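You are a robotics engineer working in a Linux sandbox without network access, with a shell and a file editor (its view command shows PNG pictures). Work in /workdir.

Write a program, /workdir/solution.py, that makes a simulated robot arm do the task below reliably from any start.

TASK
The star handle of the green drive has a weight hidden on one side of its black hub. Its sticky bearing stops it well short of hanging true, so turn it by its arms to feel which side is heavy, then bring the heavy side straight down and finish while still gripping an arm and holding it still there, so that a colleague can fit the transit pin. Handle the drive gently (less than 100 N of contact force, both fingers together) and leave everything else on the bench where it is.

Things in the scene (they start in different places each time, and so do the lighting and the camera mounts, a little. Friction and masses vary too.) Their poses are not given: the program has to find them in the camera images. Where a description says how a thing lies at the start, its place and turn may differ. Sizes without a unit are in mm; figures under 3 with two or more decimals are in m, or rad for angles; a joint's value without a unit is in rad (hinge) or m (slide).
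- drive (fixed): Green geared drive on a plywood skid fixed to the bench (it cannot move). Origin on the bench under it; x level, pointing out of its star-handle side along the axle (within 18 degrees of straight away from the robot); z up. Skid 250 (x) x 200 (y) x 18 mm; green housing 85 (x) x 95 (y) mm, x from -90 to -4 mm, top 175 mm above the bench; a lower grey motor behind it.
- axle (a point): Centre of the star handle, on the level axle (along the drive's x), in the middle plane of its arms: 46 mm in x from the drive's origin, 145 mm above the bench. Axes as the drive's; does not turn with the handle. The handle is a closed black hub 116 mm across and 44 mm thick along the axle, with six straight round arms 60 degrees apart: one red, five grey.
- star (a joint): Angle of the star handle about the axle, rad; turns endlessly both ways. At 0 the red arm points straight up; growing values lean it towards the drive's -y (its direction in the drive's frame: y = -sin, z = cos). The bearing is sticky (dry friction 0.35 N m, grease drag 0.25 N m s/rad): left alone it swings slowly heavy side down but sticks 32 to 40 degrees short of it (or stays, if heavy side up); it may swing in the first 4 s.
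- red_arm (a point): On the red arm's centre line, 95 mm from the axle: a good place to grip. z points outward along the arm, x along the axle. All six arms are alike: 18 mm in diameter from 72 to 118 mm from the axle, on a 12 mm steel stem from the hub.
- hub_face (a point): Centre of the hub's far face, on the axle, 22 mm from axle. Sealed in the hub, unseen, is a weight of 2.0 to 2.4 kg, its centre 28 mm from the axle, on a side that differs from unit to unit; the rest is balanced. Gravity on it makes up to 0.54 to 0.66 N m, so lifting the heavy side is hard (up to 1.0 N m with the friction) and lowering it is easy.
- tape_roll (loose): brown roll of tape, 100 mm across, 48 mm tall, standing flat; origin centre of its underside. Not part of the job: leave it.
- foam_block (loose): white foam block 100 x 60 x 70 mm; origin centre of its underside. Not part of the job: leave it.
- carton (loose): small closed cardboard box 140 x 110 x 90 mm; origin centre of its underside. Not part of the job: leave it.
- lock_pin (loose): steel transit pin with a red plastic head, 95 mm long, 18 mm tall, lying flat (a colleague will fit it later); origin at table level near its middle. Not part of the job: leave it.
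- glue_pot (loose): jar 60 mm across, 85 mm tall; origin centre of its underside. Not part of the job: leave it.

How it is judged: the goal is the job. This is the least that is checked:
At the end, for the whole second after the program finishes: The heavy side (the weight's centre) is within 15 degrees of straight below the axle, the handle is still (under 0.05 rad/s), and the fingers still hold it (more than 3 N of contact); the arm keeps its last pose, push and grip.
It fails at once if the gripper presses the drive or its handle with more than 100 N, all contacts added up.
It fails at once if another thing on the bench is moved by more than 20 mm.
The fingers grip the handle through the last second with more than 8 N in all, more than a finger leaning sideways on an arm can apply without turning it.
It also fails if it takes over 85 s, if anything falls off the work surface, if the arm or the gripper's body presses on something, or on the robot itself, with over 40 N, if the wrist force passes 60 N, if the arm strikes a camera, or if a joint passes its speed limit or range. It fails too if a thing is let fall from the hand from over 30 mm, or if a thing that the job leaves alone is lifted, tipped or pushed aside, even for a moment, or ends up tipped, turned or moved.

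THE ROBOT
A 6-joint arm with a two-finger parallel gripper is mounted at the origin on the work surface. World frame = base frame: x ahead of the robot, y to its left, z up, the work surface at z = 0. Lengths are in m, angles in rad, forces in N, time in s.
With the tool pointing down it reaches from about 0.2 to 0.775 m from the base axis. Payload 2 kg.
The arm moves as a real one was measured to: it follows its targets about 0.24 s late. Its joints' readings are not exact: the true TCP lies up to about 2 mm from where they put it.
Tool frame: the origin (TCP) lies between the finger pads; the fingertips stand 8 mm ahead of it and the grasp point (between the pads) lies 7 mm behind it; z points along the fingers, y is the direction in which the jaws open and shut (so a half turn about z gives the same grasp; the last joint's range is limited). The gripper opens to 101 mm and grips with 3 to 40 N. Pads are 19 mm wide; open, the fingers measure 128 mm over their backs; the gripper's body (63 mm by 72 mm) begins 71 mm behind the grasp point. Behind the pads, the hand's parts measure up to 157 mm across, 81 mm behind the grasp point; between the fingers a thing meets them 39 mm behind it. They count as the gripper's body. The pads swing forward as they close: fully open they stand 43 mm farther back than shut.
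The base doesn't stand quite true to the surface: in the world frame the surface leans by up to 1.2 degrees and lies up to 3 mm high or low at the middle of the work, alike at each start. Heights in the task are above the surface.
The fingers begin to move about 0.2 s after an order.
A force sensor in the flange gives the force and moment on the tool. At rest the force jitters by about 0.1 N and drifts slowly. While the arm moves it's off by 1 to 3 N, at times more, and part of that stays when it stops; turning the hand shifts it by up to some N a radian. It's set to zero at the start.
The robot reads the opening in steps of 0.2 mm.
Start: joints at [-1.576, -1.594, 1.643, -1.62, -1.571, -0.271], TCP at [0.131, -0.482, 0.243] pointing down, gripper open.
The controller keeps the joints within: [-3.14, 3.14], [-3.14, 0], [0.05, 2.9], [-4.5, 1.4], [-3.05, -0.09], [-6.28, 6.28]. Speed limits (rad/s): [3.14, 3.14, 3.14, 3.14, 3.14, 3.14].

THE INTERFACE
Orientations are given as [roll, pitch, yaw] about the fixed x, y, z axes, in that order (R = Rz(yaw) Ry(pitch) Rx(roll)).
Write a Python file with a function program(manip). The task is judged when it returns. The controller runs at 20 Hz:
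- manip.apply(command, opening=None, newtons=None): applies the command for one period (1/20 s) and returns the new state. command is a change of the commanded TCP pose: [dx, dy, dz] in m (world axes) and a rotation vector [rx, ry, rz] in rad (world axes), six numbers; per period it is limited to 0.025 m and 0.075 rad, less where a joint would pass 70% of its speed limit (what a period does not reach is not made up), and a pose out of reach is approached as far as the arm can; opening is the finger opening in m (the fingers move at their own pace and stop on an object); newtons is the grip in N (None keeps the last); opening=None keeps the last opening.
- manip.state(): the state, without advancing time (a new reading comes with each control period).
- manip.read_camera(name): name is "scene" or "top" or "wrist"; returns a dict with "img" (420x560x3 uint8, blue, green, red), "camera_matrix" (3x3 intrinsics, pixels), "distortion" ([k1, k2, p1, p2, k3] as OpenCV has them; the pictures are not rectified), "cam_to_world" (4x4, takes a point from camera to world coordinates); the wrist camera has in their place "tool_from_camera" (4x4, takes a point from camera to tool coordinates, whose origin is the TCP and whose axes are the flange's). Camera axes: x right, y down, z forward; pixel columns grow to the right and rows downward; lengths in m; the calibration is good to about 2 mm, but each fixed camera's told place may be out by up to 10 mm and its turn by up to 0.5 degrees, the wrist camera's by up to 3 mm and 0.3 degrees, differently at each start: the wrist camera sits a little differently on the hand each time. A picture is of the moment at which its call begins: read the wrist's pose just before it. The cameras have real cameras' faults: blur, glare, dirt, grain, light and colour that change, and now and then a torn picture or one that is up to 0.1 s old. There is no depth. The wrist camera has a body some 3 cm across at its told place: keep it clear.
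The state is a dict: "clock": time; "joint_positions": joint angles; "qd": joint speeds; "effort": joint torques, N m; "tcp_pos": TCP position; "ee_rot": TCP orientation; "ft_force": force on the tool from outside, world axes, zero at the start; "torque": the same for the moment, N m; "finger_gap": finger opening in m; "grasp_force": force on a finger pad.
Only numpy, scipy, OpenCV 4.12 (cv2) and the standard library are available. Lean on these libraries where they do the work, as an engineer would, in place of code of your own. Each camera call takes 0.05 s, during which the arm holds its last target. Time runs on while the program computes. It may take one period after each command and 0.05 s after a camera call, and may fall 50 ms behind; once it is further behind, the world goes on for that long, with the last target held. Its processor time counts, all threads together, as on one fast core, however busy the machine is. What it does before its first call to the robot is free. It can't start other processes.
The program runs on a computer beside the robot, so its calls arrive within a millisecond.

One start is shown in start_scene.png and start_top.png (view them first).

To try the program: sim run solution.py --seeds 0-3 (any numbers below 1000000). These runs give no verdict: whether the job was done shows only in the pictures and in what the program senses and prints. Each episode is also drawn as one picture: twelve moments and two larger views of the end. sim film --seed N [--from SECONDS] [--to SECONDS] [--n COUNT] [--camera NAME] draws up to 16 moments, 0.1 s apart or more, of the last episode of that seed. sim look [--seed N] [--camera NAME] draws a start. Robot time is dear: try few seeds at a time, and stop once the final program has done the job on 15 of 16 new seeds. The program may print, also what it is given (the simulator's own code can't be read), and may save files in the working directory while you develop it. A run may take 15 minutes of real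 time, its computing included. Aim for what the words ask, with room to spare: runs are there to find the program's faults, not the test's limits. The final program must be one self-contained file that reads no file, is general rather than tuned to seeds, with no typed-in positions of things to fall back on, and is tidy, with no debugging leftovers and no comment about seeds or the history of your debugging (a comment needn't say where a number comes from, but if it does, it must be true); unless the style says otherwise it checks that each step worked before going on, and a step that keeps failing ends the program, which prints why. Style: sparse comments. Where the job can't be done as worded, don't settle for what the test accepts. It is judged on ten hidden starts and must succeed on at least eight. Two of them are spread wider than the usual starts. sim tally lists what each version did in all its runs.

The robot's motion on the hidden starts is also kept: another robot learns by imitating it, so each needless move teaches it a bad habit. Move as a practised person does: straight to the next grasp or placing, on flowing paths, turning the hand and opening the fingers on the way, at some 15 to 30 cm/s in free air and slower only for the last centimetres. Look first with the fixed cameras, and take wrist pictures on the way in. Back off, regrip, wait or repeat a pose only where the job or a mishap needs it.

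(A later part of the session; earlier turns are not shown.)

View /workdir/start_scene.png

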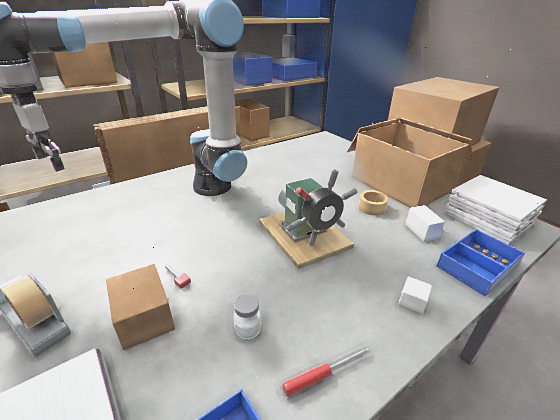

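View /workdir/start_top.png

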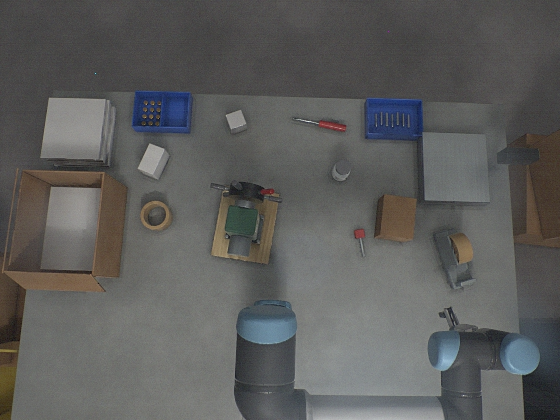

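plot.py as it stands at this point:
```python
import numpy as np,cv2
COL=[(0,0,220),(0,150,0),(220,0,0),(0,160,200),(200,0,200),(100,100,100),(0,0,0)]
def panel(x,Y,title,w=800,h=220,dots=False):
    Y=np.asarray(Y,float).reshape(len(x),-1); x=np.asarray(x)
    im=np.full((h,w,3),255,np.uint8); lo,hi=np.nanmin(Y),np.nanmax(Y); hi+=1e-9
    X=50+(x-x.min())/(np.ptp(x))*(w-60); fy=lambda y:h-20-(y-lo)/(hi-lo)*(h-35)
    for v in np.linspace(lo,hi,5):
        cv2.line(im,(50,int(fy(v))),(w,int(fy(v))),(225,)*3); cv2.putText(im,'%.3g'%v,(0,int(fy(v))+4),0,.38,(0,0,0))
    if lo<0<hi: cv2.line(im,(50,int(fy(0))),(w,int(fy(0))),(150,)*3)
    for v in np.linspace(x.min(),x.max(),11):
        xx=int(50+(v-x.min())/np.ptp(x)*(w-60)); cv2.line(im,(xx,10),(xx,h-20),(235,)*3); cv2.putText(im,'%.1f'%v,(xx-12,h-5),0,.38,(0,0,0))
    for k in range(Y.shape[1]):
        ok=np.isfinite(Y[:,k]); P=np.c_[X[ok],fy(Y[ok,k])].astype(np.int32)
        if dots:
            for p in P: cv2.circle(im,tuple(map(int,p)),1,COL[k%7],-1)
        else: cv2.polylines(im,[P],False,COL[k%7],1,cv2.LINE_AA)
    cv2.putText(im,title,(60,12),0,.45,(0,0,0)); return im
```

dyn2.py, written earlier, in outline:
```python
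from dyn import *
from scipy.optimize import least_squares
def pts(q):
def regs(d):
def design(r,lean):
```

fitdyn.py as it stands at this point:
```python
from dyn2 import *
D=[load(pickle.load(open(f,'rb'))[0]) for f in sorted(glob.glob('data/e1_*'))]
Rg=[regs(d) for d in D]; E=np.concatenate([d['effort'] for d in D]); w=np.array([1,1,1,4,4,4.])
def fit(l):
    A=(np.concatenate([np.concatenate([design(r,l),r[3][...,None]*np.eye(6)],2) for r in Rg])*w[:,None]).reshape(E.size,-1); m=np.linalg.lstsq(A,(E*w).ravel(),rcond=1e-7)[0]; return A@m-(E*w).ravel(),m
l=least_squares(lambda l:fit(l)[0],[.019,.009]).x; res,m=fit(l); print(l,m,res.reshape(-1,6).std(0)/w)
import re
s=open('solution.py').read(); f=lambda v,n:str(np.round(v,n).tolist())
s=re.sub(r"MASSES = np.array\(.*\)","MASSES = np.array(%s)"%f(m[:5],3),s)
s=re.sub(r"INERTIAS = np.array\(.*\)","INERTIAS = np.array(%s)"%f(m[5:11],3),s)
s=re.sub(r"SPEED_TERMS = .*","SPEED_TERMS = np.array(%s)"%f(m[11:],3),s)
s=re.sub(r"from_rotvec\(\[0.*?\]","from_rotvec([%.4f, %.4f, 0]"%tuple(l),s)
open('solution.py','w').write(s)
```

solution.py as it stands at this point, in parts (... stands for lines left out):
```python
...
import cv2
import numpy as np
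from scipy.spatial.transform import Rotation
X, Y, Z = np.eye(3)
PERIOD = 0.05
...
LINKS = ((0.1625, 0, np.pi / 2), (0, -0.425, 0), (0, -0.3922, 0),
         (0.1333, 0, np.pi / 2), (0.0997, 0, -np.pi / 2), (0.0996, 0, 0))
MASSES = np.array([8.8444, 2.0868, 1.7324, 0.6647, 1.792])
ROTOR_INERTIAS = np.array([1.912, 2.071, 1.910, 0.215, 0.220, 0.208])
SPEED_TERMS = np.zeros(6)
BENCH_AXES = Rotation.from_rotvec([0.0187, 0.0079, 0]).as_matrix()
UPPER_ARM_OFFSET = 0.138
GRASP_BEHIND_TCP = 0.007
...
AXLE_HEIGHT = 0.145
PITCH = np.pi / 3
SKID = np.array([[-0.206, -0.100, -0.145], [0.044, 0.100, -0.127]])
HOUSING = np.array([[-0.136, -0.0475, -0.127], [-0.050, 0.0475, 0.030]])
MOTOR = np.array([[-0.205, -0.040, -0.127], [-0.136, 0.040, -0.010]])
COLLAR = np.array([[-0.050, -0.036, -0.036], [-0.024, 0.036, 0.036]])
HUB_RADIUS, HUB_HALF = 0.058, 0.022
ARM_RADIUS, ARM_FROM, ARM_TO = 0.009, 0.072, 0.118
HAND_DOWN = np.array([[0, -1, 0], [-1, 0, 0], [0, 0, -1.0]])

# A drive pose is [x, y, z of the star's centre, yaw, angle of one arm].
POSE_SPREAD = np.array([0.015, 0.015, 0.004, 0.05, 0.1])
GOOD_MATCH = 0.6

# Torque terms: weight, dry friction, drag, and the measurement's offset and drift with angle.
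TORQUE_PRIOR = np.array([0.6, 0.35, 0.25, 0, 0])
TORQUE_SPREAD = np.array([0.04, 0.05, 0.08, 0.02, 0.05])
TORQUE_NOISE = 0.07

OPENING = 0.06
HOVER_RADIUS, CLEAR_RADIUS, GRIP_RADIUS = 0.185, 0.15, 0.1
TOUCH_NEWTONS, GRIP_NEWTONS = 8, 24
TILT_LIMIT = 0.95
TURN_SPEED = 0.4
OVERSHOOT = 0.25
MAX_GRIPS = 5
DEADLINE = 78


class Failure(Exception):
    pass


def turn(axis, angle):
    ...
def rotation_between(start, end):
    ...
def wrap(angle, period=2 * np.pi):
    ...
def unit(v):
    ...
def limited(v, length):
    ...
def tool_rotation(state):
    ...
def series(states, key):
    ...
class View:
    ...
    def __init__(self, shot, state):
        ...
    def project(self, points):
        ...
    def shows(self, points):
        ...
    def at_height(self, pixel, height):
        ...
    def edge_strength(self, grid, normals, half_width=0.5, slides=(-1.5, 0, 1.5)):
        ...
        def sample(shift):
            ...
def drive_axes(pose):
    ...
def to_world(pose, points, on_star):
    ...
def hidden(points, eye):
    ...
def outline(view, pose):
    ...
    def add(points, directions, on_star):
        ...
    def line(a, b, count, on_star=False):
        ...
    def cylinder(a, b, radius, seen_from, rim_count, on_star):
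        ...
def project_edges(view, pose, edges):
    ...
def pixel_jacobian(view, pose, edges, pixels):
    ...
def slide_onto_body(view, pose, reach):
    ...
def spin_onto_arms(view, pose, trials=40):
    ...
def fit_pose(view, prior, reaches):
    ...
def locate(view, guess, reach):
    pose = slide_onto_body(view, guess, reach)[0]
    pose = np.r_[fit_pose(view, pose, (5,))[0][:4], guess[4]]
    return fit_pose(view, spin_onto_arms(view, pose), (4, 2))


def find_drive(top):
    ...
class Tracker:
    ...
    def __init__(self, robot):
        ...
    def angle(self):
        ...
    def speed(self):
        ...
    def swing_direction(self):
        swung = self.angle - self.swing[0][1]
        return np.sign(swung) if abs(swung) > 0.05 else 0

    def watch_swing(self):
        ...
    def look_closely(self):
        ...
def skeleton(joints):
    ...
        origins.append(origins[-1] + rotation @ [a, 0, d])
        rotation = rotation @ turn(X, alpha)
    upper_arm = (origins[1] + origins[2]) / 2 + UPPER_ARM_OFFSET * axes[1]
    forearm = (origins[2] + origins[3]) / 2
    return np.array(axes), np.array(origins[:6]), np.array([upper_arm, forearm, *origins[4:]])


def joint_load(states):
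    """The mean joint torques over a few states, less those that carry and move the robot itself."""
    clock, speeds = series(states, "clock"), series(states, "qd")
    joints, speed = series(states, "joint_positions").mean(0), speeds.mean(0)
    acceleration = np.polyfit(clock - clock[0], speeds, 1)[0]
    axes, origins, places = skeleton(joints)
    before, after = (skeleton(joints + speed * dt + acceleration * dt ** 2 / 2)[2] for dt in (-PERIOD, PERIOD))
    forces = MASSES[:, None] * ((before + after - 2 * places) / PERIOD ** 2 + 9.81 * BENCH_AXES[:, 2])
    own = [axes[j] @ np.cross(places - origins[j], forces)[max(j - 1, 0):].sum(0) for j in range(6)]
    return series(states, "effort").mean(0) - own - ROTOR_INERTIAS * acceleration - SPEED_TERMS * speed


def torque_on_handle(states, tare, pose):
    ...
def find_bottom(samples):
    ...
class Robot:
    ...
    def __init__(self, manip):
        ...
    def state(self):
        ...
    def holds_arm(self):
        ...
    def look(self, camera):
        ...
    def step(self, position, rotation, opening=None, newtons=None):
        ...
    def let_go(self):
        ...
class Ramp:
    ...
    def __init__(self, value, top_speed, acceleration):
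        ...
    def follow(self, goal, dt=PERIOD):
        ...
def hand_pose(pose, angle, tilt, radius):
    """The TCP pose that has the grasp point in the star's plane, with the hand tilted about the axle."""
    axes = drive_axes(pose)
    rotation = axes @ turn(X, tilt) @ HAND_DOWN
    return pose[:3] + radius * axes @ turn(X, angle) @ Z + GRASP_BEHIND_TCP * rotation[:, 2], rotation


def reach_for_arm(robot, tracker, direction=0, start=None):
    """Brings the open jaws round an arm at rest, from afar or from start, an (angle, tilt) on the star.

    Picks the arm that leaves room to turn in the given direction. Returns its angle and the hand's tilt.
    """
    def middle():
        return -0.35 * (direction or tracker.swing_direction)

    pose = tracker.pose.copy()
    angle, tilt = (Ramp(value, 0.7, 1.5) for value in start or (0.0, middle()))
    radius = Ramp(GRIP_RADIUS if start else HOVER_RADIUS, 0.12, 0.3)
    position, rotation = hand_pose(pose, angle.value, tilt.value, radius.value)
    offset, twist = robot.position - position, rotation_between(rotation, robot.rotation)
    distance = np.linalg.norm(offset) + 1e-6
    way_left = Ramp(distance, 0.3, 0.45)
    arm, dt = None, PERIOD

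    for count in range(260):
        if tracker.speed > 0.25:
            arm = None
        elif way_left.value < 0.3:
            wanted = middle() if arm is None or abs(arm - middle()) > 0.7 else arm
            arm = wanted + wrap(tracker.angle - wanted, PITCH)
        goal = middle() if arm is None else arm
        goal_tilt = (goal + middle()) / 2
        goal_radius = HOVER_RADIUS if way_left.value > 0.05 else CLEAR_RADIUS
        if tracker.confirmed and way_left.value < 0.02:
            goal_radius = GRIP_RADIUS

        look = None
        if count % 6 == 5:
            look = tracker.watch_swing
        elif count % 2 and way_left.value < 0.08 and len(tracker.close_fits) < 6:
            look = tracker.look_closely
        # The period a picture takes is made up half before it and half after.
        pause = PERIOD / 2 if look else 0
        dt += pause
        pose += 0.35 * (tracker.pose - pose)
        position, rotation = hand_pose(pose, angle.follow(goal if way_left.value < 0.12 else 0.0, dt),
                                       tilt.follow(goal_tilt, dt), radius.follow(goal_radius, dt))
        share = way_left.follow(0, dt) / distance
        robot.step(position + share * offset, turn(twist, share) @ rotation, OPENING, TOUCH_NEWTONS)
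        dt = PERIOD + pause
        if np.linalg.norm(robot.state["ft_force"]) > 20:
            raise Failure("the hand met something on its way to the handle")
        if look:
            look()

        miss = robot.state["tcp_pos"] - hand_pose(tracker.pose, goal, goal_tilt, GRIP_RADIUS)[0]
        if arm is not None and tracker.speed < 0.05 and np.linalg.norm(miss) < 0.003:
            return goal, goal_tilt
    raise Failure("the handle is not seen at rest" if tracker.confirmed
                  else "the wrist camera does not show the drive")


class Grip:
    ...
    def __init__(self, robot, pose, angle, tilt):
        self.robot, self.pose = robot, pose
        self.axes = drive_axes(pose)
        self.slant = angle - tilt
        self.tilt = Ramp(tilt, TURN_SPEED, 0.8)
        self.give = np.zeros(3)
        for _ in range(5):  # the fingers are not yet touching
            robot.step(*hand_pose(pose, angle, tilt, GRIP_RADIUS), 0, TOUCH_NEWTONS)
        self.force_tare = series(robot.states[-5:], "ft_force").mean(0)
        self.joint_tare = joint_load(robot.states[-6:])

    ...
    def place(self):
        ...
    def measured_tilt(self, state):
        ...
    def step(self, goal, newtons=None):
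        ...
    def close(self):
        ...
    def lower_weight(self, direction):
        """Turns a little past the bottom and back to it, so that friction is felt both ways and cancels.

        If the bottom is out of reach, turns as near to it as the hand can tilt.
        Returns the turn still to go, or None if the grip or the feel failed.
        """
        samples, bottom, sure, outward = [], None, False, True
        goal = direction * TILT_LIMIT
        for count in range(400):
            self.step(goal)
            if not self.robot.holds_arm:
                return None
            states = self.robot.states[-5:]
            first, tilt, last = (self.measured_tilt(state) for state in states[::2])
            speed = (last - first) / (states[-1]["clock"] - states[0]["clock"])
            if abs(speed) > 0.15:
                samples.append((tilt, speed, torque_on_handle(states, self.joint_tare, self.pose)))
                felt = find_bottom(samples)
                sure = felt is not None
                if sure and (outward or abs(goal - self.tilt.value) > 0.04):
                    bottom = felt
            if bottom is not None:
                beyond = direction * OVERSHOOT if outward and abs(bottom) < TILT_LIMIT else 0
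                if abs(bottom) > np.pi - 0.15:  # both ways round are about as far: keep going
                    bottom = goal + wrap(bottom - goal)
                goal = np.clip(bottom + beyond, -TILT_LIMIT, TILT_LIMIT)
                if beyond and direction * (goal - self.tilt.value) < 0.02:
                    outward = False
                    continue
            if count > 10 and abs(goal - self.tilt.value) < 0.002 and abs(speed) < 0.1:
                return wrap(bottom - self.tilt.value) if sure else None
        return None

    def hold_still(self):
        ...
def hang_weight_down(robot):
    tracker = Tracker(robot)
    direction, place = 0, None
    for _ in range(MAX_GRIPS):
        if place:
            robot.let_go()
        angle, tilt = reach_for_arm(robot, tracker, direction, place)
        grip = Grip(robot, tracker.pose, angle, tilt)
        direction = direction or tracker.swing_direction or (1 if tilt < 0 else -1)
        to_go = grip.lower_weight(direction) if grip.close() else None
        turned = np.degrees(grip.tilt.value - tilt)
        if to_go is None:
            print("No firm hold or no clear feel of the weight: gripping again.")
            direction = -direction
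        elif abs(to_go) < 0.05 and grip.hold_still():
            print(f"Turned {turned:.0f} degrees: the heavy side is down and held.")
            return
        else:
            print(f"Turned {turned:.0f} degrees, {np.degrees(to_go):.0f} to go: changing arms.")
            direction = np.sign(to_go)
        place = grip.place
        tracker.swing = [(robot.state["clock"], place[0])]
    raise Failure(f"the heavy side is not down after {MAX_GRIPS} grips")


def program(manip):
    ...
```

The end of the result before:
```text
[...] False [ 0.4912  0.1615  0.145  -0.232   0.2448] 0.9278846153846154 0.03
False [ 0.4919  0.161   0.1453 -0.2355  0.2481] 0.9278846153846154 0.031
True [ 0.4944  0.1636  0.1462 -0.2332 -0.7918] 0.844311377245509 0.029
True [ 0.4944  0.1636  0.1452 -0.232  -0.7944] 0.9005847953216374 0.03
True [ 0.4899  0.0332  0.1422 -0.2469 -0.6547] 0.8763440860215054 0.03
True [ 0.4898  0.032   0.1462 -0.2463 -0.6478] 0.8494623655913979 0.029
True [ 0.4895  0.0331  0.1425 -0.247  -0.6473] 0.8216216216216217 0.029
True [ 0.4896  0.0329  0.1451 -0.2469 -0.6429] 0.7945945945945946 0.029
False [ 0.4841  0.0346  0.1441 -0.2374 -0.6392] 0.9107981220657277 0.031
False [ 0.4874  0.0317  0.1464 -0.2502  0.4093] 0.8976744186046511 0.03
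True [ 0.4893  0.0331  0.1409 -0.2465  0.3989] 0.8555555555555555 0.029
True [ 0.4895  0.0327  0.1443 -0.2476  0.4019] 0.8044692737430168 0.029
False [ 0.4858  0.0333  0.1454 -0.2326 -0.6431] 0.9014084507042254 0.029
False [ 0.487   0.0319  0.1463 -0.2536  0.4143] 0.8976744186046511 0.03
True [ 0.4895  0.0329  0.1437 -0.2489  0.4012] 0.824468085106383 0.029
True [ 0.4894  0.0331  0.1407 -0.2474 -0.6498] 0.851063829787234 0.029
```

```bash
cd /workdir; cat > dev_tail.py <<'E'


import pickle
_program=program; _locate=locate; _fb=find_bottom; _gi=Grip.__init__
L=dict(log=[],fits=[],samples=[],grips=[],pics=[],stars=[])
def locate(v,g,r):
    p,m=_locate(v,g,r); L['fits'].append((v.clock,v.on_wrist,p,m)); return p,m
def find_bottom(s):
    b=_fb(s); L['samples'].append((len(L['grips']),*s[-1],np.nan if b is None else b)); return b
def gi(self,robot,pose,angle,tilt):
    L['grips'].append((robot.state['clock'],pose,angle,tilt,list(L['tr'].swing))); _gi(self,robot,pose,angle,tilt); L['g']=self; print('tare',self.joint_tare.round(3))
Grip.__init__=gi
_ti=Tracker.__init__
def ti(self,r): L['tr']=self; _ti(self,r)
Tracker.__init__=ti
class P:
    def __init__(s,m): s.m=m
    def state(s): return s.m.state()
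    def read_camera(s,n):
        st=s.m.state(); c=s.m.read_camera(n); L['pics'].append((n,st,c)); return c
    def apply(s,c,o=None,n=None):
        st=s.m.apply(c,o,n); L['log'].append((c,st)); return st
def program(manip):
    try:
        _program(P(manip)); tr=L['tr']; g=L['g']; L['end']=manip.state()['clock']
        tr.swing=[(0,g.place[0])]; tr.watch_swing(); a=tr.angle
        for i in range(20): P(manip).apply([0]*6)
        tr.watch_swing(); print('end %.1f s; star-hand %.1f deg, turned since rest %.1f, drift %.2f'%(L['end'],*np.degrees([a-g.place[0],a-L['grips'][-1][2],tr.angle-a])))
    finally:
        tr=L.pop('tr'); L.pop('g',None); f='data/r_%d_%d.pkl'%tuple(L['fits'][0][2][:2]*1e3); print(f); pickle.dump(L,open(f,'wb'))
E
cat > an3.py <<'E'
import sys,pickle
from plot import *
from solution import *
np.set_printoptions(precision=4,suppress=True,linewidth=150)
cols=[];w=1600//max(2,len(sys.argv)-1)
for f in sys.argv[1:]:
    L=pickle.load(open(f,'rb')); print(f); S=[s for c,s in L['log']]; g=lambda k:series(S,k); t=g('clock'); R=Rotation.from_euler('xyz',g('ee_rot'))
    for x in L['fits']: print('  %.2f'%x[0],x[1],x[2],'%.2f'%x[3])
    for x in L['grips']: print('  grip %.2f'%x[0],np.array(x[2:4]),np.round(x[4],2).tolist())
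    v=np.r_[0,np.linalg.norm(np.diff(g('tcp_pos'),axis=0),axis=1)/np.diff(t)]
    s=np.array(L['samples']) if L['samples'] else np.random.rand(3,5)
    cols.append(np.vstack([panel(t,np.c_[v,g('tcp_pos')[:,2]],'speed, z',w),panel(t,g('qd'),'qd',w),panel(t,np.c_[R.inv().apply(g('ft_force')),g('grasp_force')],'F tool, grip',w),panel(s[:,1],np.c_[[np.where(s[:,0]==k,s[:,3],np.nan) for k in np.unique(s[:,0])]].T,'tau',w,dots=True),panel(np.arange(len(s)),s[:,[1,4]],'tilt,bottom',w)]))
cv2.imwrite('pics/p.png',np.hstack(cols))
E
cat solution.py dev_tail.py > dev.py; sim run dev.py --seeds 1,4; python3 an3.py data/r_*
```

View /workdir/pics/p.png

```text
seed 1: ran (12.42 s, 0.07 s of it while the program computed)
  peaks (forces smoothed over 0.04 s; joint_speed as a share of its limit): {'wrist_N': 14.52, 'joint_speed': 0.45}
  printed:
    tare [-0.056 -0.003 -0.042 -0.003 -0.002  0.002]
    Turned 31 degrees: the heavy side is down and held.
    end 10.0 s; star-hand 3.1 deg, turned since rest 34.0, drift 0.04
    data/r_484_176.pkl
seed 4: ran (18.37 s, 0.07 s of it while the program computed)
  peaks (forces smoothed over 0.04 s; joint_speed as a share of its limit): {'wrist_N': 19.29, 'joint_speed': 0.32}
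  printed:
    tare [ 0.014 -0.057 -0.089  0.001 -0.004  0.002]
    Turned -57 degrees, -90 to go: changing arms.
    tare [ 0.057 -0.026  0.007 -0.001 -0.002  0.003]
    Turned -33 degrees: the heavy side is down and held.
    end 16.0 s; star-hand -1.2 deg, turned since rest -34.4, drift -0.05
    data/r_511_-67.pkl
seed 1 drawn, picture: /workdir/pics/film_12_1.png
seed 4 drawn, picture: /workdir/pics/film_12_4.png
2 run
data/r_484_176.pkl
  0.05 False [ 0.4844  0.1763  0.1448 -0.2313 -0.0082] 0.91
  0.00 False [ 0.4909  0.1619  0.1446 -0.2221 -0.0413] 0.85
  2.88 True [ 0.4876  0.1691  0.1447 -0.2267  0.1062] 0.00
  3.17 True [ 0.494   0.1656  0.1448 -0.2229  0.3327] 0.94
  3.33 True [ 0.4935  0.1607  0.1438 -0.2353  0.2306] 0.88
  3.62 True [ 0.4937  0.1616  0.142  -0.2338  0.2532] 0.85
  3.77 True [ 0.4935  0.161   0.1418 -0.2333  0.257 ] 0.77
  4.08 True [ 0.4933  0.1608  0.142  -0.2357  0.261 ] 0.78
  4.22 True [ 0.4934  0.1609  0.1411 -0.2352  0.2889] 0.74
  grip 4.47 [-0.8023 -0.5762] [[0.0, -0.04], [0.18, 0.04], [0.52, 0.15], [0.88, 0.2], [1.23, 0.23], [1.58, 0.24], [1.92, 0.24], [2.28, 0.24], [2.62, 0.24], [3.02, 0.25], [3.48, 0.25], [3.92, 0.24], [4.38, 0.24]]
data/r_511_-67.pkl
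  0.05 False [ 0.5114 -0.0679  0.1446 -0.2688  0.0994] 0.92
  0.00 False [ 0.5066 -0.0625  0.1449 -0.2384  0.0951] 0.92
  2.42 True [ 0.5267 -0.0664  0.1443 -0.2629  0.1263] 0.63
  2.57 True [ 0.5234 -0.0652  0.1431 -0.2643  0.1204] 0.72
  2.87 True [ 0.5218 -0.066   0.1404 -0.2499  0.1205] 0.85
  3.02 True [ 0.5217 -0.0661  0.1403 -0.2513  0.122 ] 0.82
  3.32 True [ 0.5216 -0.066   0.1387 -0.2499  0.1167] 0.78
  3.47 True [ 0.5213 -0.0656  0.1385 -0.2448  0.1247] 0.72
  grip 3.72 [0.1  0.05] [[0.0, 0.1], [0.17, 0.1], [0.52, 0.1], [0.87, 0.1], [1.22, 0.1], [1.57, 0.09], [1.92, 0.1], [2.27, 0.1], [2.72, 0.1], [3.17, 0.1], [3.62, 0.1]]
  grip 10.92 [0.0776 0.2138] [[7.57, -0.9], [8.12, -1.3], [8.47, -1.62], [8.82, -1.83], [9.17, -1.93], [9.52, -1.98], [9.87, -2.0], [10.22, -2.0], [10.57, -2.02], [10.92, -2.02]]
```

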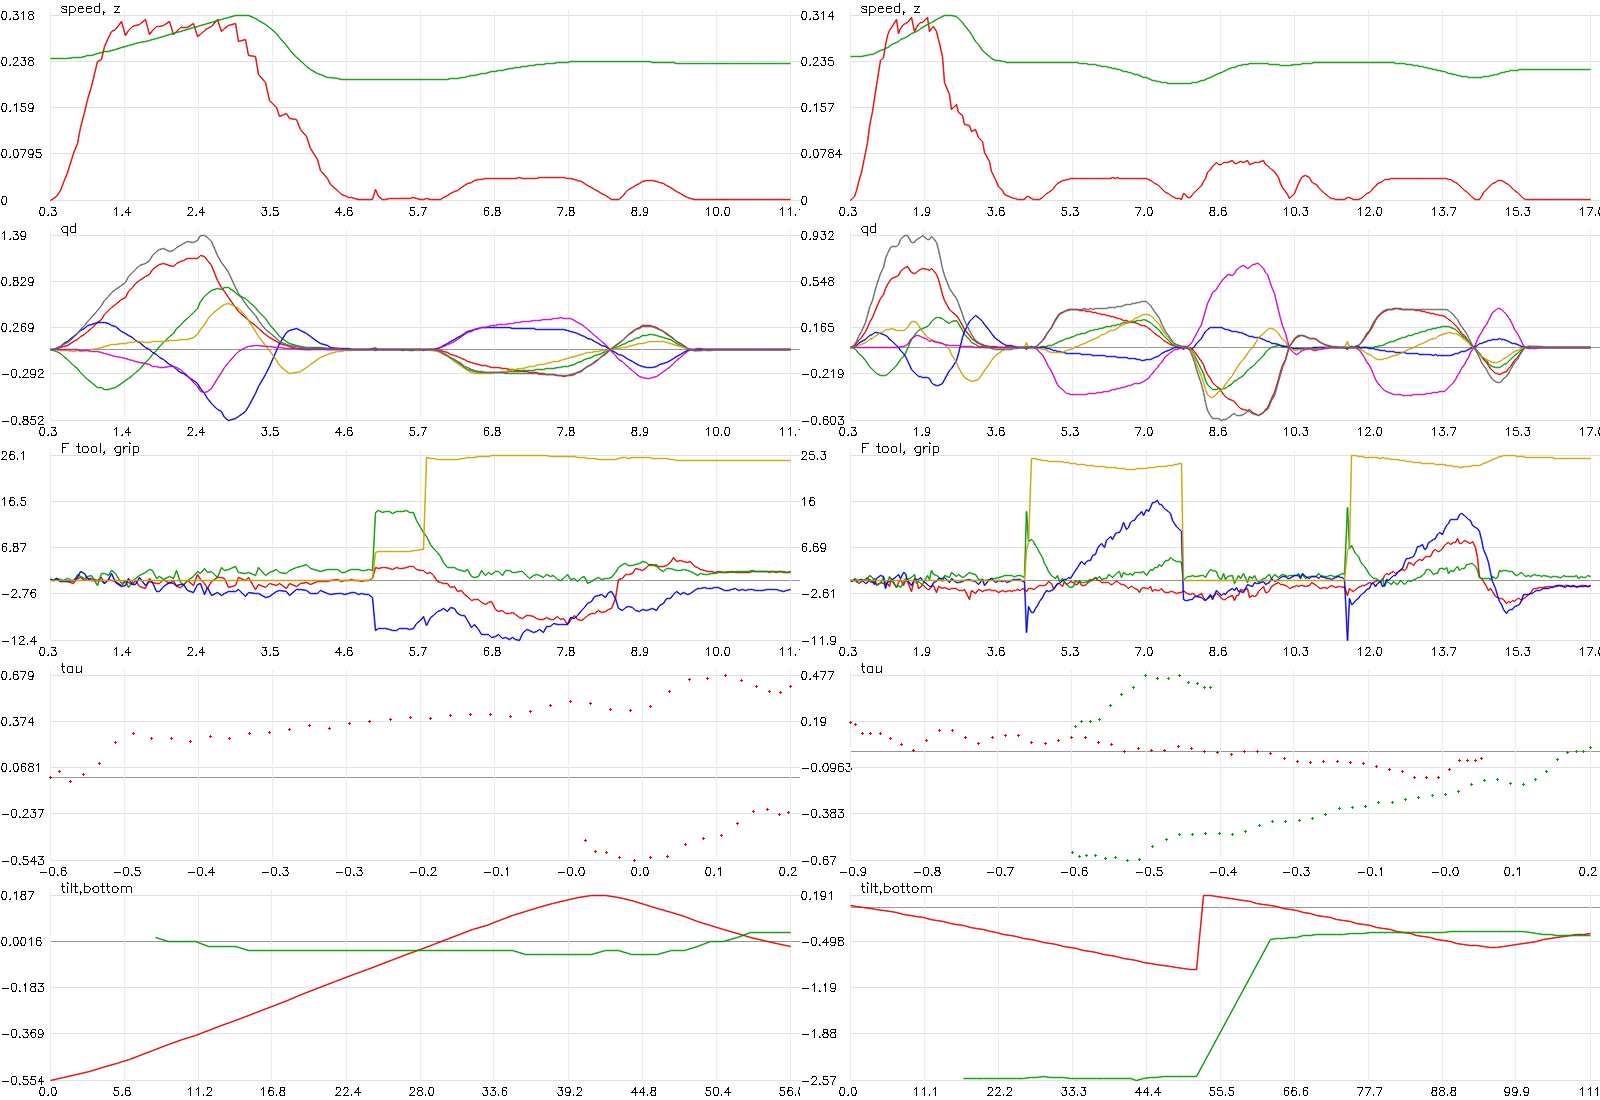

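```bash
cd /workdir; cat > an4.py <<'E'
import pickle,glob
from plot import *
from solution import *
np.set_printoptions(precision=4,suppress=True,linewidth=150)
L=pickle.load(open('data/r_511_-67.pkl','rb')); S=[s for c,s in L['log']]; t=series(S,'clock'); P=[]
for a,b in ((.4,3.9),(8.1,11.2)):
    I=[i for i in range(2,len(S)-2) if a<t[i]<b]
    P.append(panel(t[I],[joint_load(S[i-2:i+3]) for i in I],'res'))
    P.append(panel(t[I],np.c_[series(S,'qd')[I,0],np.gradient(series(S,'joint_positions')[:,0],t)[I]],'qd0'))
P.append(panel(t[I],[torque_on_handle(S[i-2:i+3],0,L['grips'][0][1]) for i in I],'tau free'))
cv2.imwrite('pics/p.png',np.vstack(P))
for f in glob.glob('data/r_*'):
    L=pickle.load(open(f,'rb')); S=[s for c,s in L['log']]
    for k,g in enumerate(L['grips']):
        end=L['grips'][k+1][0] if k+1<len(L['grips']) else 99
        T=[s for s in S if g[0]<s['clock']<end and s['grasp_force']>15][8:]; A=drive_axes(g[1])
        G=np.array([(s['tcp_pos']-.007*tool_rotation(s)[:,2]-g[1][:3])@A for s in T])[:,1:]; r=np.linalg.norm(G,axis=1); u=G/r[:,None]; F=np.sum((series(T,'ft_force')@A)[:,1:]*u,1)
        x=np.linalg.lstsq(np.c_[np.ones(len(r)),u[:,1]],r-F*1e-5,rcond=None)[0]; print(f,g[1][:3],'dz',x[1],'z',g[1][2]+x[1])
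E
python3 an4.py
```

View /workdir/pics/p.png

View /workdir/pics/film_12_4.png

```text
data/r_511_-67.pkl [ 0.5217 -0.066   0.1403] dz 0.008711934104731681 z 0.14896344328896866
data/r_511_-67.pkl [ 0.5217 -0.066   0.1403] dz 0.010473052129119247 z 0.15072456131335624
data/r_484_176.pkl [0.4935 0.1609 0.142 ] dz 0.009114630940349217 z 0.15113246132294766
```

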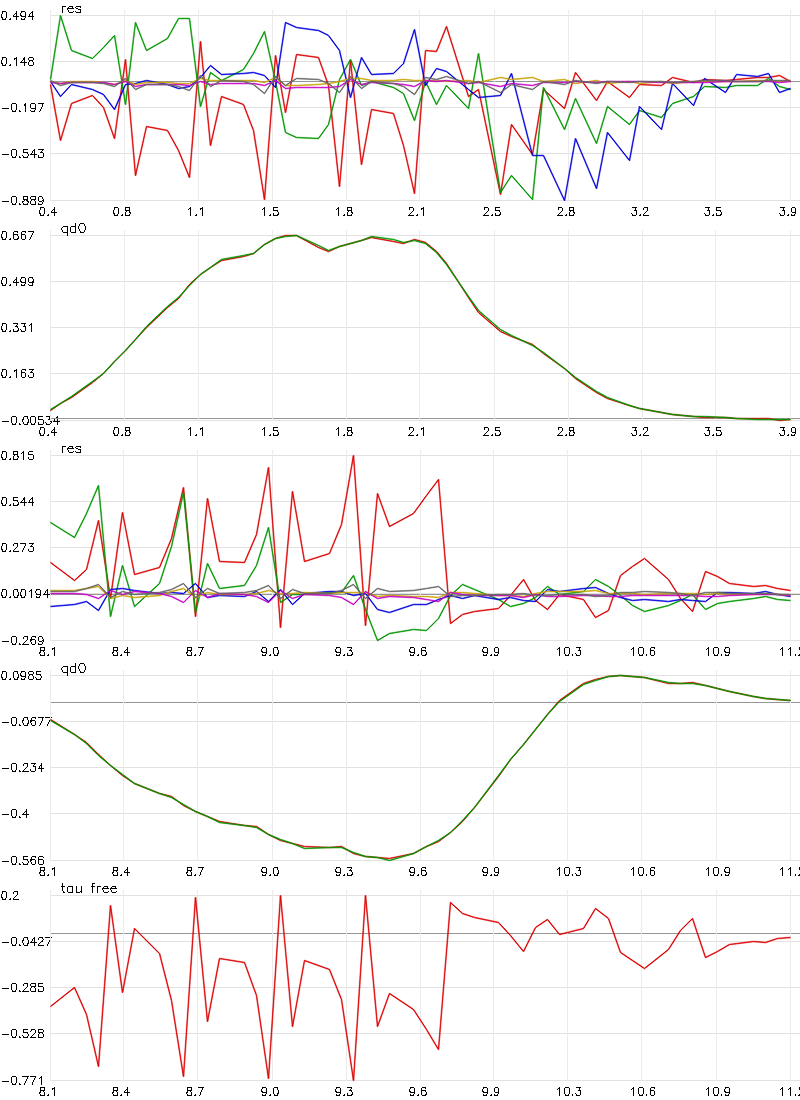

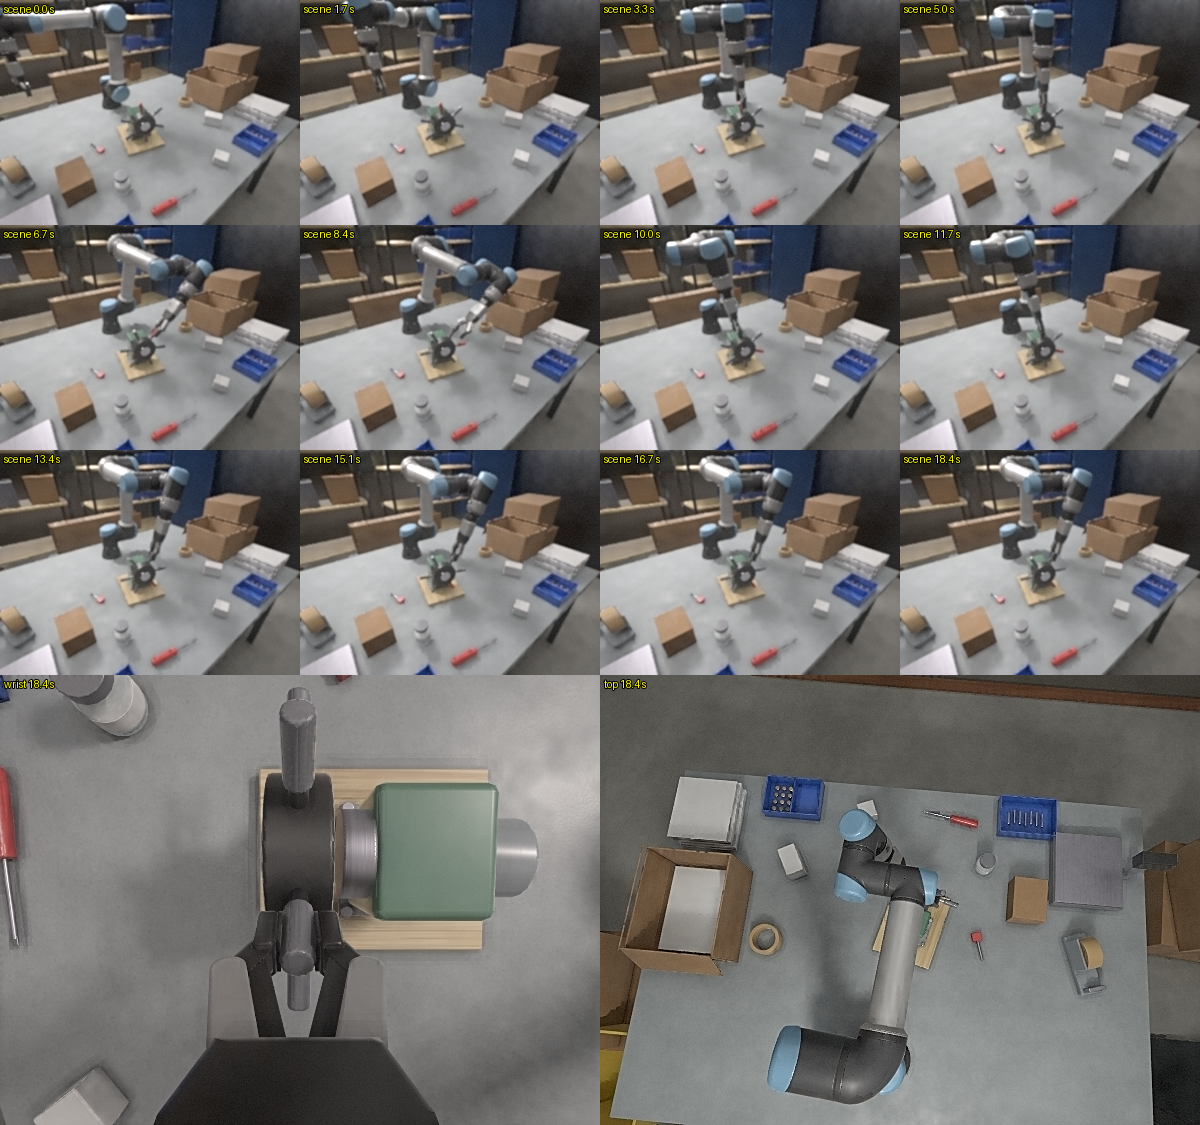

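```bash
cd /workdir; cat > fitdyn.py <<'E'
from dyn2 import *
from scipy.ndimage import gaussian_filter1d as gf
import dyn2
dyn2.sg=lambda x,*a,**k:x
D=[load(pickle.load(open(f,'rb'))[0]) for f in sorted(glob.glob('data/e1_*'))]
Rg=[regs(d) for d in D]; F=lambda x:gf(x,2.5,axis=0); E=np.concatenate([F(d['effort']) for d in D]); w=np.array([1,1,1,4,4,4.])
def fit(l):
    A=(np.concatenate([F(np.concatenate([design(r,l),r[3][...,None]*np.eye(6)],2)) for r in Rg])*w[:,None]).reshape(E.size,-1); m=np.linalg.lstsq(A,(E*w).ravel(),rcond=1e-7)[0]; return A@m-(E*w).ravel(),m
l=least_squares(lambda l:fit(l)[0],[.019,.009]).x; res,m=fit(l); print(l,m,res.reshape(-1,6).std(0)/w)
import re
s=open('solution.py').read(); f=lambda v,n:str(np.round(v,n).tolist())
s=re.sub(r"MASSES = np.array\(.*\)","MASSES = np.array(%s)"%f(m[:5],3),s)
s=re.sub(r"INERTIAS = np.array\(.*\)","INERTIAS = np.array(%s)"%f(m[5:11],3),s)
s=re.sub(r"SPEED_TERMS = .*","SPEED_TERMS = np.array(%s)"%f(m[11:],3),s)
s=re.sub(r"from_rotvec\(\[0.*?\]","from_rotvec([%.4f, %.4f, 0]"%tuple(l),s)
open('solution.py','w').write(s)
E
python3 fitdyn.py
python3 - <<'E'
s=open('solution.py').read()
def rep(a,b):
    global s
    assert s.count(a)==1,a
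    s=s.replace(a,b)
a=s.index("def joint_load"); b=s.index("def find_bottom")
s=s[:a]+'''def torque_on_handle(states, pose):
    """The hand's torque about the axle in the middle of five states, from the joint torques."""
    clock, speeds = series(states, "clock"), series(states, "qd")
    joints, speed, effort = (np.average(series(states, key), axis=0, weights=(2, 5, 6, 5, 2))
                             for key in ("joint_positions", "qd", "effort"))
    acceleration = np.polyfit(clock - clock[0], speeds, 1)[0]
    axes, origins, places = skeleton(joints)
    before, after = (skeleton(joints + speed * dt + acceleration * dt ** 2 / 2)[2] for dt in (-PERIOD, PERIOD))
    forces = MASSES[:, None] * ((before + after - 2 * places) / PERIOD ** 2 + 9.81 * BENCH_AXES[:, 2])
    for_links = [axes[j] @ np.cross(places - origins[j], forces)[max(j - 1, 0):].sum(0) for j in range(6)]
    load = effort - for_links - ROTOR_INERTIAS * acceleration - SPEED_TERMS * speed
    wrench = np.linalg.solve(np.c_[np.cross(axes, pose[:3] - origins), axes], load)
    return wrench[3:] @ drive_axes(pose)[:, 0]


'''+s[b:]
rep("        self.joint_tare = joint_load(robot.states[-6:])\n","")
rep("states, self.joint_tare, self.pose","states, self.pose")
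rep("[0.015, 0.015, 0.004, 0.05, 0.1]","[0.015, 0.015, 0.0005, 0.05, 0.1]")
rep("""    pose = slide_onto_body(view, guess, reach)[0]
""","""    height = AXLE_HEIGHT + BENCH_AXES[2, 1] * guess[1]
    pose = slide_onto_body(view, np.r_[guess[:2], height, guess[3:]], reach)[0]
""")
rep("OPENING = 0.06","OPENING = 0.05")
rep("OVERSHOOT = 0.25\n","OVERSHOOT = 0.25\nSTICK_ANGLE = np.radians(36)\n")
rep('''direction=0, start=None):''','''direction, start, swing_to_come):''')
rep('''    arm, dt = None, PERIOD

    for count in range(260):
        if tracker.speed > 0.25:
            arm = None
        elif way_left.value < 0.3:
''','''    arm = middle() + wrap(start[0] + swing_to_come - middle(), PITCH) if start else None
    dt = PERIOD

    for count in range(260):
        if tracker.speed < 0.15 and way_left.value < 0.3:
''')
rep("direction, place = 0, None","direction, place, swing_to_come = 0, None, 0.0")
rep("tracker, direction, place)","tracker, direction, place, swing_to_come)")
rep("            direction = -direction\n","            direction, swing_to_come = -direction, 0.0\n")
rep("            direction = np.sign(to_go)\n","            direction = np.sign(to_go)\n            swing_to_come = direction * max(abs(to_go) - STICK_ANGLE, 0)\n")
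rep('''        swung = self.angle - self.swing[0][1]
        return np.sign(swung) if abs(swung) > 0.05 else 0
''','''        swung = (angle - self.swing[0][1] for _, angle in self.swing)
        return next((np.sign(angle) for angle in swung if abs(angle) > 0.035), 0)
''')
open('solution.py','w').write(s)
d=open('dev_tail.py').read().replace("; print('tare',self.joint_tare.round(3))","")
d=d.replace("    finally:","""        if TRUTH:
            r=g.robot; fin=a; rests=[]
            for k in range(2):
                sg=(-1 if g.tilt.value>0 else 1) if k==0 else -sg
                goal=g.tilt.value+(fin-tr.angle)+sg*.85
                if abs(goal)>1.05: print('skip'); break
                t0,a0=g.tilt.value,tr.angle
                while abs(g.tilt.value-goal)>.002: g.step(goal)
                g.hold_still(); tr.swing=[(0,a0+goal-t0)]; r.let_go()
                for i in range(60):
                    r.step(r.position,r.rotation)
                    if i%6==5: tr.watch_swing()
                rests.append(tr.angle-fin)
                break
            print('rest on release',np.degrees(rests))
    finally:""")
d=d.replace("sg=(-1 if g.tilt.value>0 else 1) if k==0 else -sg","sg=np.sign(a-L['grips'][-1][2])")
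open('dev_tail.py','w').write(d+"TRUTH=True\n")
E
mkdir -p old; mv data/r_* old; cat solution.py dev_tail.py > dev.py; sim run dev.py --seeds 0,2,3,5; python3 an3.py data/r_*
```

View /workdir/pics/p.png

```text
[0.0188 0.008 ] [ 8.3984  2.529   1.5111  0.6559  1.8016  1.9249  2.0431  1.8984  0.2179  0.2262  0.2079 -0.1529 -0.0346 -0.111  -0.0242 -0.0202 -0.0157] [0.0139 0.0174 0.0158 0.0037 0.0028 0.0025]
seed 0: ran (10.77 s, 0.07 s of it while the program computed)
  peaks (forces smoothed over 0.04 s; joint_speed as a share of its limit): {'wrist_N': 16.47, 'joint_speed': 0.44}
  printed:
    Turned 33 degrees: the heavy side is down and held.
    end 8.4 s; star-hand -0.1 deg, turned since rest 33.1, drift -0.05
    skip
    rest on release []
    data/r_455_-148.pkl
seed 2: ran (18.29 s, 0.09 s of it while the program computed)
  peaks (forces smoothed over 0.04 s; joint_speed as a share of its limit): {'wrist_N': 21.57, 'joint_speed': 0.45}
  printed:
    Turned 33 degrees: the heavy side is down and held.
    end 8.9 s; star-hand -0.2 deg, turned since rest 33.2, drift -0.04
    rest on release [43.25023545]
    data/r_501_34.pkl
seed 3: ran (11.62 s, 0.07 s of it while the program computed)
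  peaks (forces smoothed over 0.04 s; joint_speed as a share of its limit): {'wrist_N': 14.57, 'joint_speed': 0.22}
  printed:
    Turned -34 degrees: the heavy side is down and held.
    end 9.2 s; star-hand -0.6 deg, turned since rest -35.1, drift -0.02
    skip
    rest on release []
    data/r_539_-129.pkl
seed 5: ran (11.72 s, 0.07 s of it while the program computed)
  peaks (forces smoothed over 0.04 s; joint_speed as a share of its limit): {'wrist_N': 14.11, 'joint_speed': 0.35}
  printed:
    Turned -35 degrees: the heavy side is down and held.
    end 9.3 s; star-hand -0.1 deg, turned since rest -35.0, drift -0.01
    skip
    rest on release []
    data/r_478_123.pkl
seed 0 drawn, picture: /workdir/pics/film_16_0.png
seed 2 drawn, picture: /workdir/pics/film_16_2.png
seed 3 drawn, picture: /workdir/pics/film_16_3.png
seed 5 drawn, picture: /workdir/pics/film_16_5.png
4 run
data/r_455_-148.pkl
  0.05 False [ 0.4558 -0.1481  0.1422 -0.2945 -0.4118] 0.89
  0.00 False [ 0.4296 -0.1421  0.1422 -0.2923 -0.4144] 0.97
  2.07 True [ 0.4637 -0.1301  0.1423 -0.2934  0.0581] 0.00
  2.22 True [ 0.4514 -0.1454  0.1423 -0.2983 -0.3826] 0.86
  2.52 True [ 0.4505 -0.144   0.1422 -0.2853 -0.3272] 0.73
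  2.67 True [ 0.4504 -0.1444  0.1422 -0.2878 -0.3331] 0.78
  2.97 True [ 0.4497 -0.1466  0.1422 -0.2934 -0.3766] 0.70
  3.12 True [ 0.4499 -0.1459  0.1422 -0.2911 -0.3506] 0.75
  3.42 True [ 0.4499 -0.1453  0.1422 -0.2868 -0.3226] 0.74
  grip 3.52 [-0.3601 -0.355 ] [[0.0, -0.41], [0.17, -0.4], [0.52, -0.38], [0.87, -0.37], [1.22, -0.37], [1.57, -0.36], [1.92, -0.36], [2.37, -0.36], [2.82, -0.36], [3.27, -0.36]]
data/r_478_123.pkl
  0.05 False [ 0.478   0.124   0.1473 -0.1293 -0.1272] 0.88
  0.00 False [ 0.4763  0.1215  0.1473 -0.1243 -0.2122] 0.96
  2.77 True [ 0.4802  0.1272  0.1473 -0.129   0.124 ] 0.83
  2.92 True [ 0.4803  0.1281  0.1474 -0.1302  0.1139] 0.74
  3.23 True [ 0.4791  0.1266  0.1474 -0.1276  0.14  ] 0.72
  3.38 True [ 0.4785  0.1243  0.1473 -0.1309  0.1369] 0.68
  3.67 True [ 0.4793  0.1307  0.1473 -0.1303  0.2411] 0.57
  3.83 True [ 0.4792  0.1308  0.1473 -0.1295  0.2357] 0.63
  4.12 True [ 0.4792  0.1308  0.1473 -0.1291  0.2334] 0.59
  grip 4.12 [0.1014 0.2257] [[0.0, -0.21], [0.18, -0.37], [0.52, -0.63], [0.88, -0.77], [1.23, -0.85], [1.58, -0.91], [1.92, -0.94], [2.28, -0.92], [2.62, -0.95], [3.08, -0.96], [3.52, -0.96], [3.98, -0.95]]
data/r_501_34.pkl
  0.05 False [ 0.5014  0.0341  0.1456 -0.2225 -0.0033] 0.92
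  0.00 False [ 0.486   0.034   0.1456 -0.227  -0.1722] 0.94
  2.54 True [ 0.4907  0.034   0.1456 -0.2247 -0.4281] 0.00
  2.84 True [ 0.4903  0.0357  0.1456 -0.2424  0.354 ] 0.81
  2.99 True [ 0.4897  0.0338  0.1456 -0.2448  0.4567] 0.84
  3.29 True [ 0.49    0.0351  0.1456 -0.2503  0.4513] 0.73
  3.44 True [ 0.4892  0.0321  0.1456 -0.2477  0.5655] 0.58
  3.74 True [ 0.4895  0.0336  0.1456 -0.2555  0.4251] 0.62
  3.89 True [ 0.4894  0.0332  0.1456 -0.2565  0.4191] 0.55
  grip 3.99 [-0.6455 -0.4978] [[0.0, -0.17], [0.19, -0.04], [0.54, 0.15], [0.89, 0.27], [1.24, 0.33], [1.59, 0.37], [1.94, 0.39], [2.29, 0.39], [2.69, 0.41], [3.14, 0.4], [3.59, 0.4]]
data/r_539_-129.pkl
  0.05 False [ 0.5397 -0.1298  0.1425  0.0567  0.252 ] 0.91
  0.00 False [ 0.5401 -0.1245  0.1425  0.0548  0.2522] 0.87
  2.17 True [ 0.5384 -0.1188  0.1426  0.0618 -0.0896] 0.69
  2.47 True [ 0.5416 -0.1195  0.1428  0.0496 -0.09  ] 0.62
  2.62 True [ 0.5402 -0.1219  0.1427  0.0546 -0.1136] 0.68
  2.92 True [ 0.5406 -0.1304  0.1427  0.0596 -0.1623] 0.60
  3.07 True [ 0.5385 -0.1236  0.1427  0.0517 -0.1363] 0.74
  3.37 True [ 0.5382 -0.1226  0.1426  0.0484 -0.1269] 0.74
  grip 3.62 [-0.1236  0.1132] [[0.0, 0.25], [0.17, 0.12], [0.52, -0.21], [0.87, -0.55], [1.22, -0.81], [1.57, -0.99], [1.92, -1.08], [2.32, -1.14], [2.77, -1.16], [3.22, -1.17], [3.62, -1.18]]
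```

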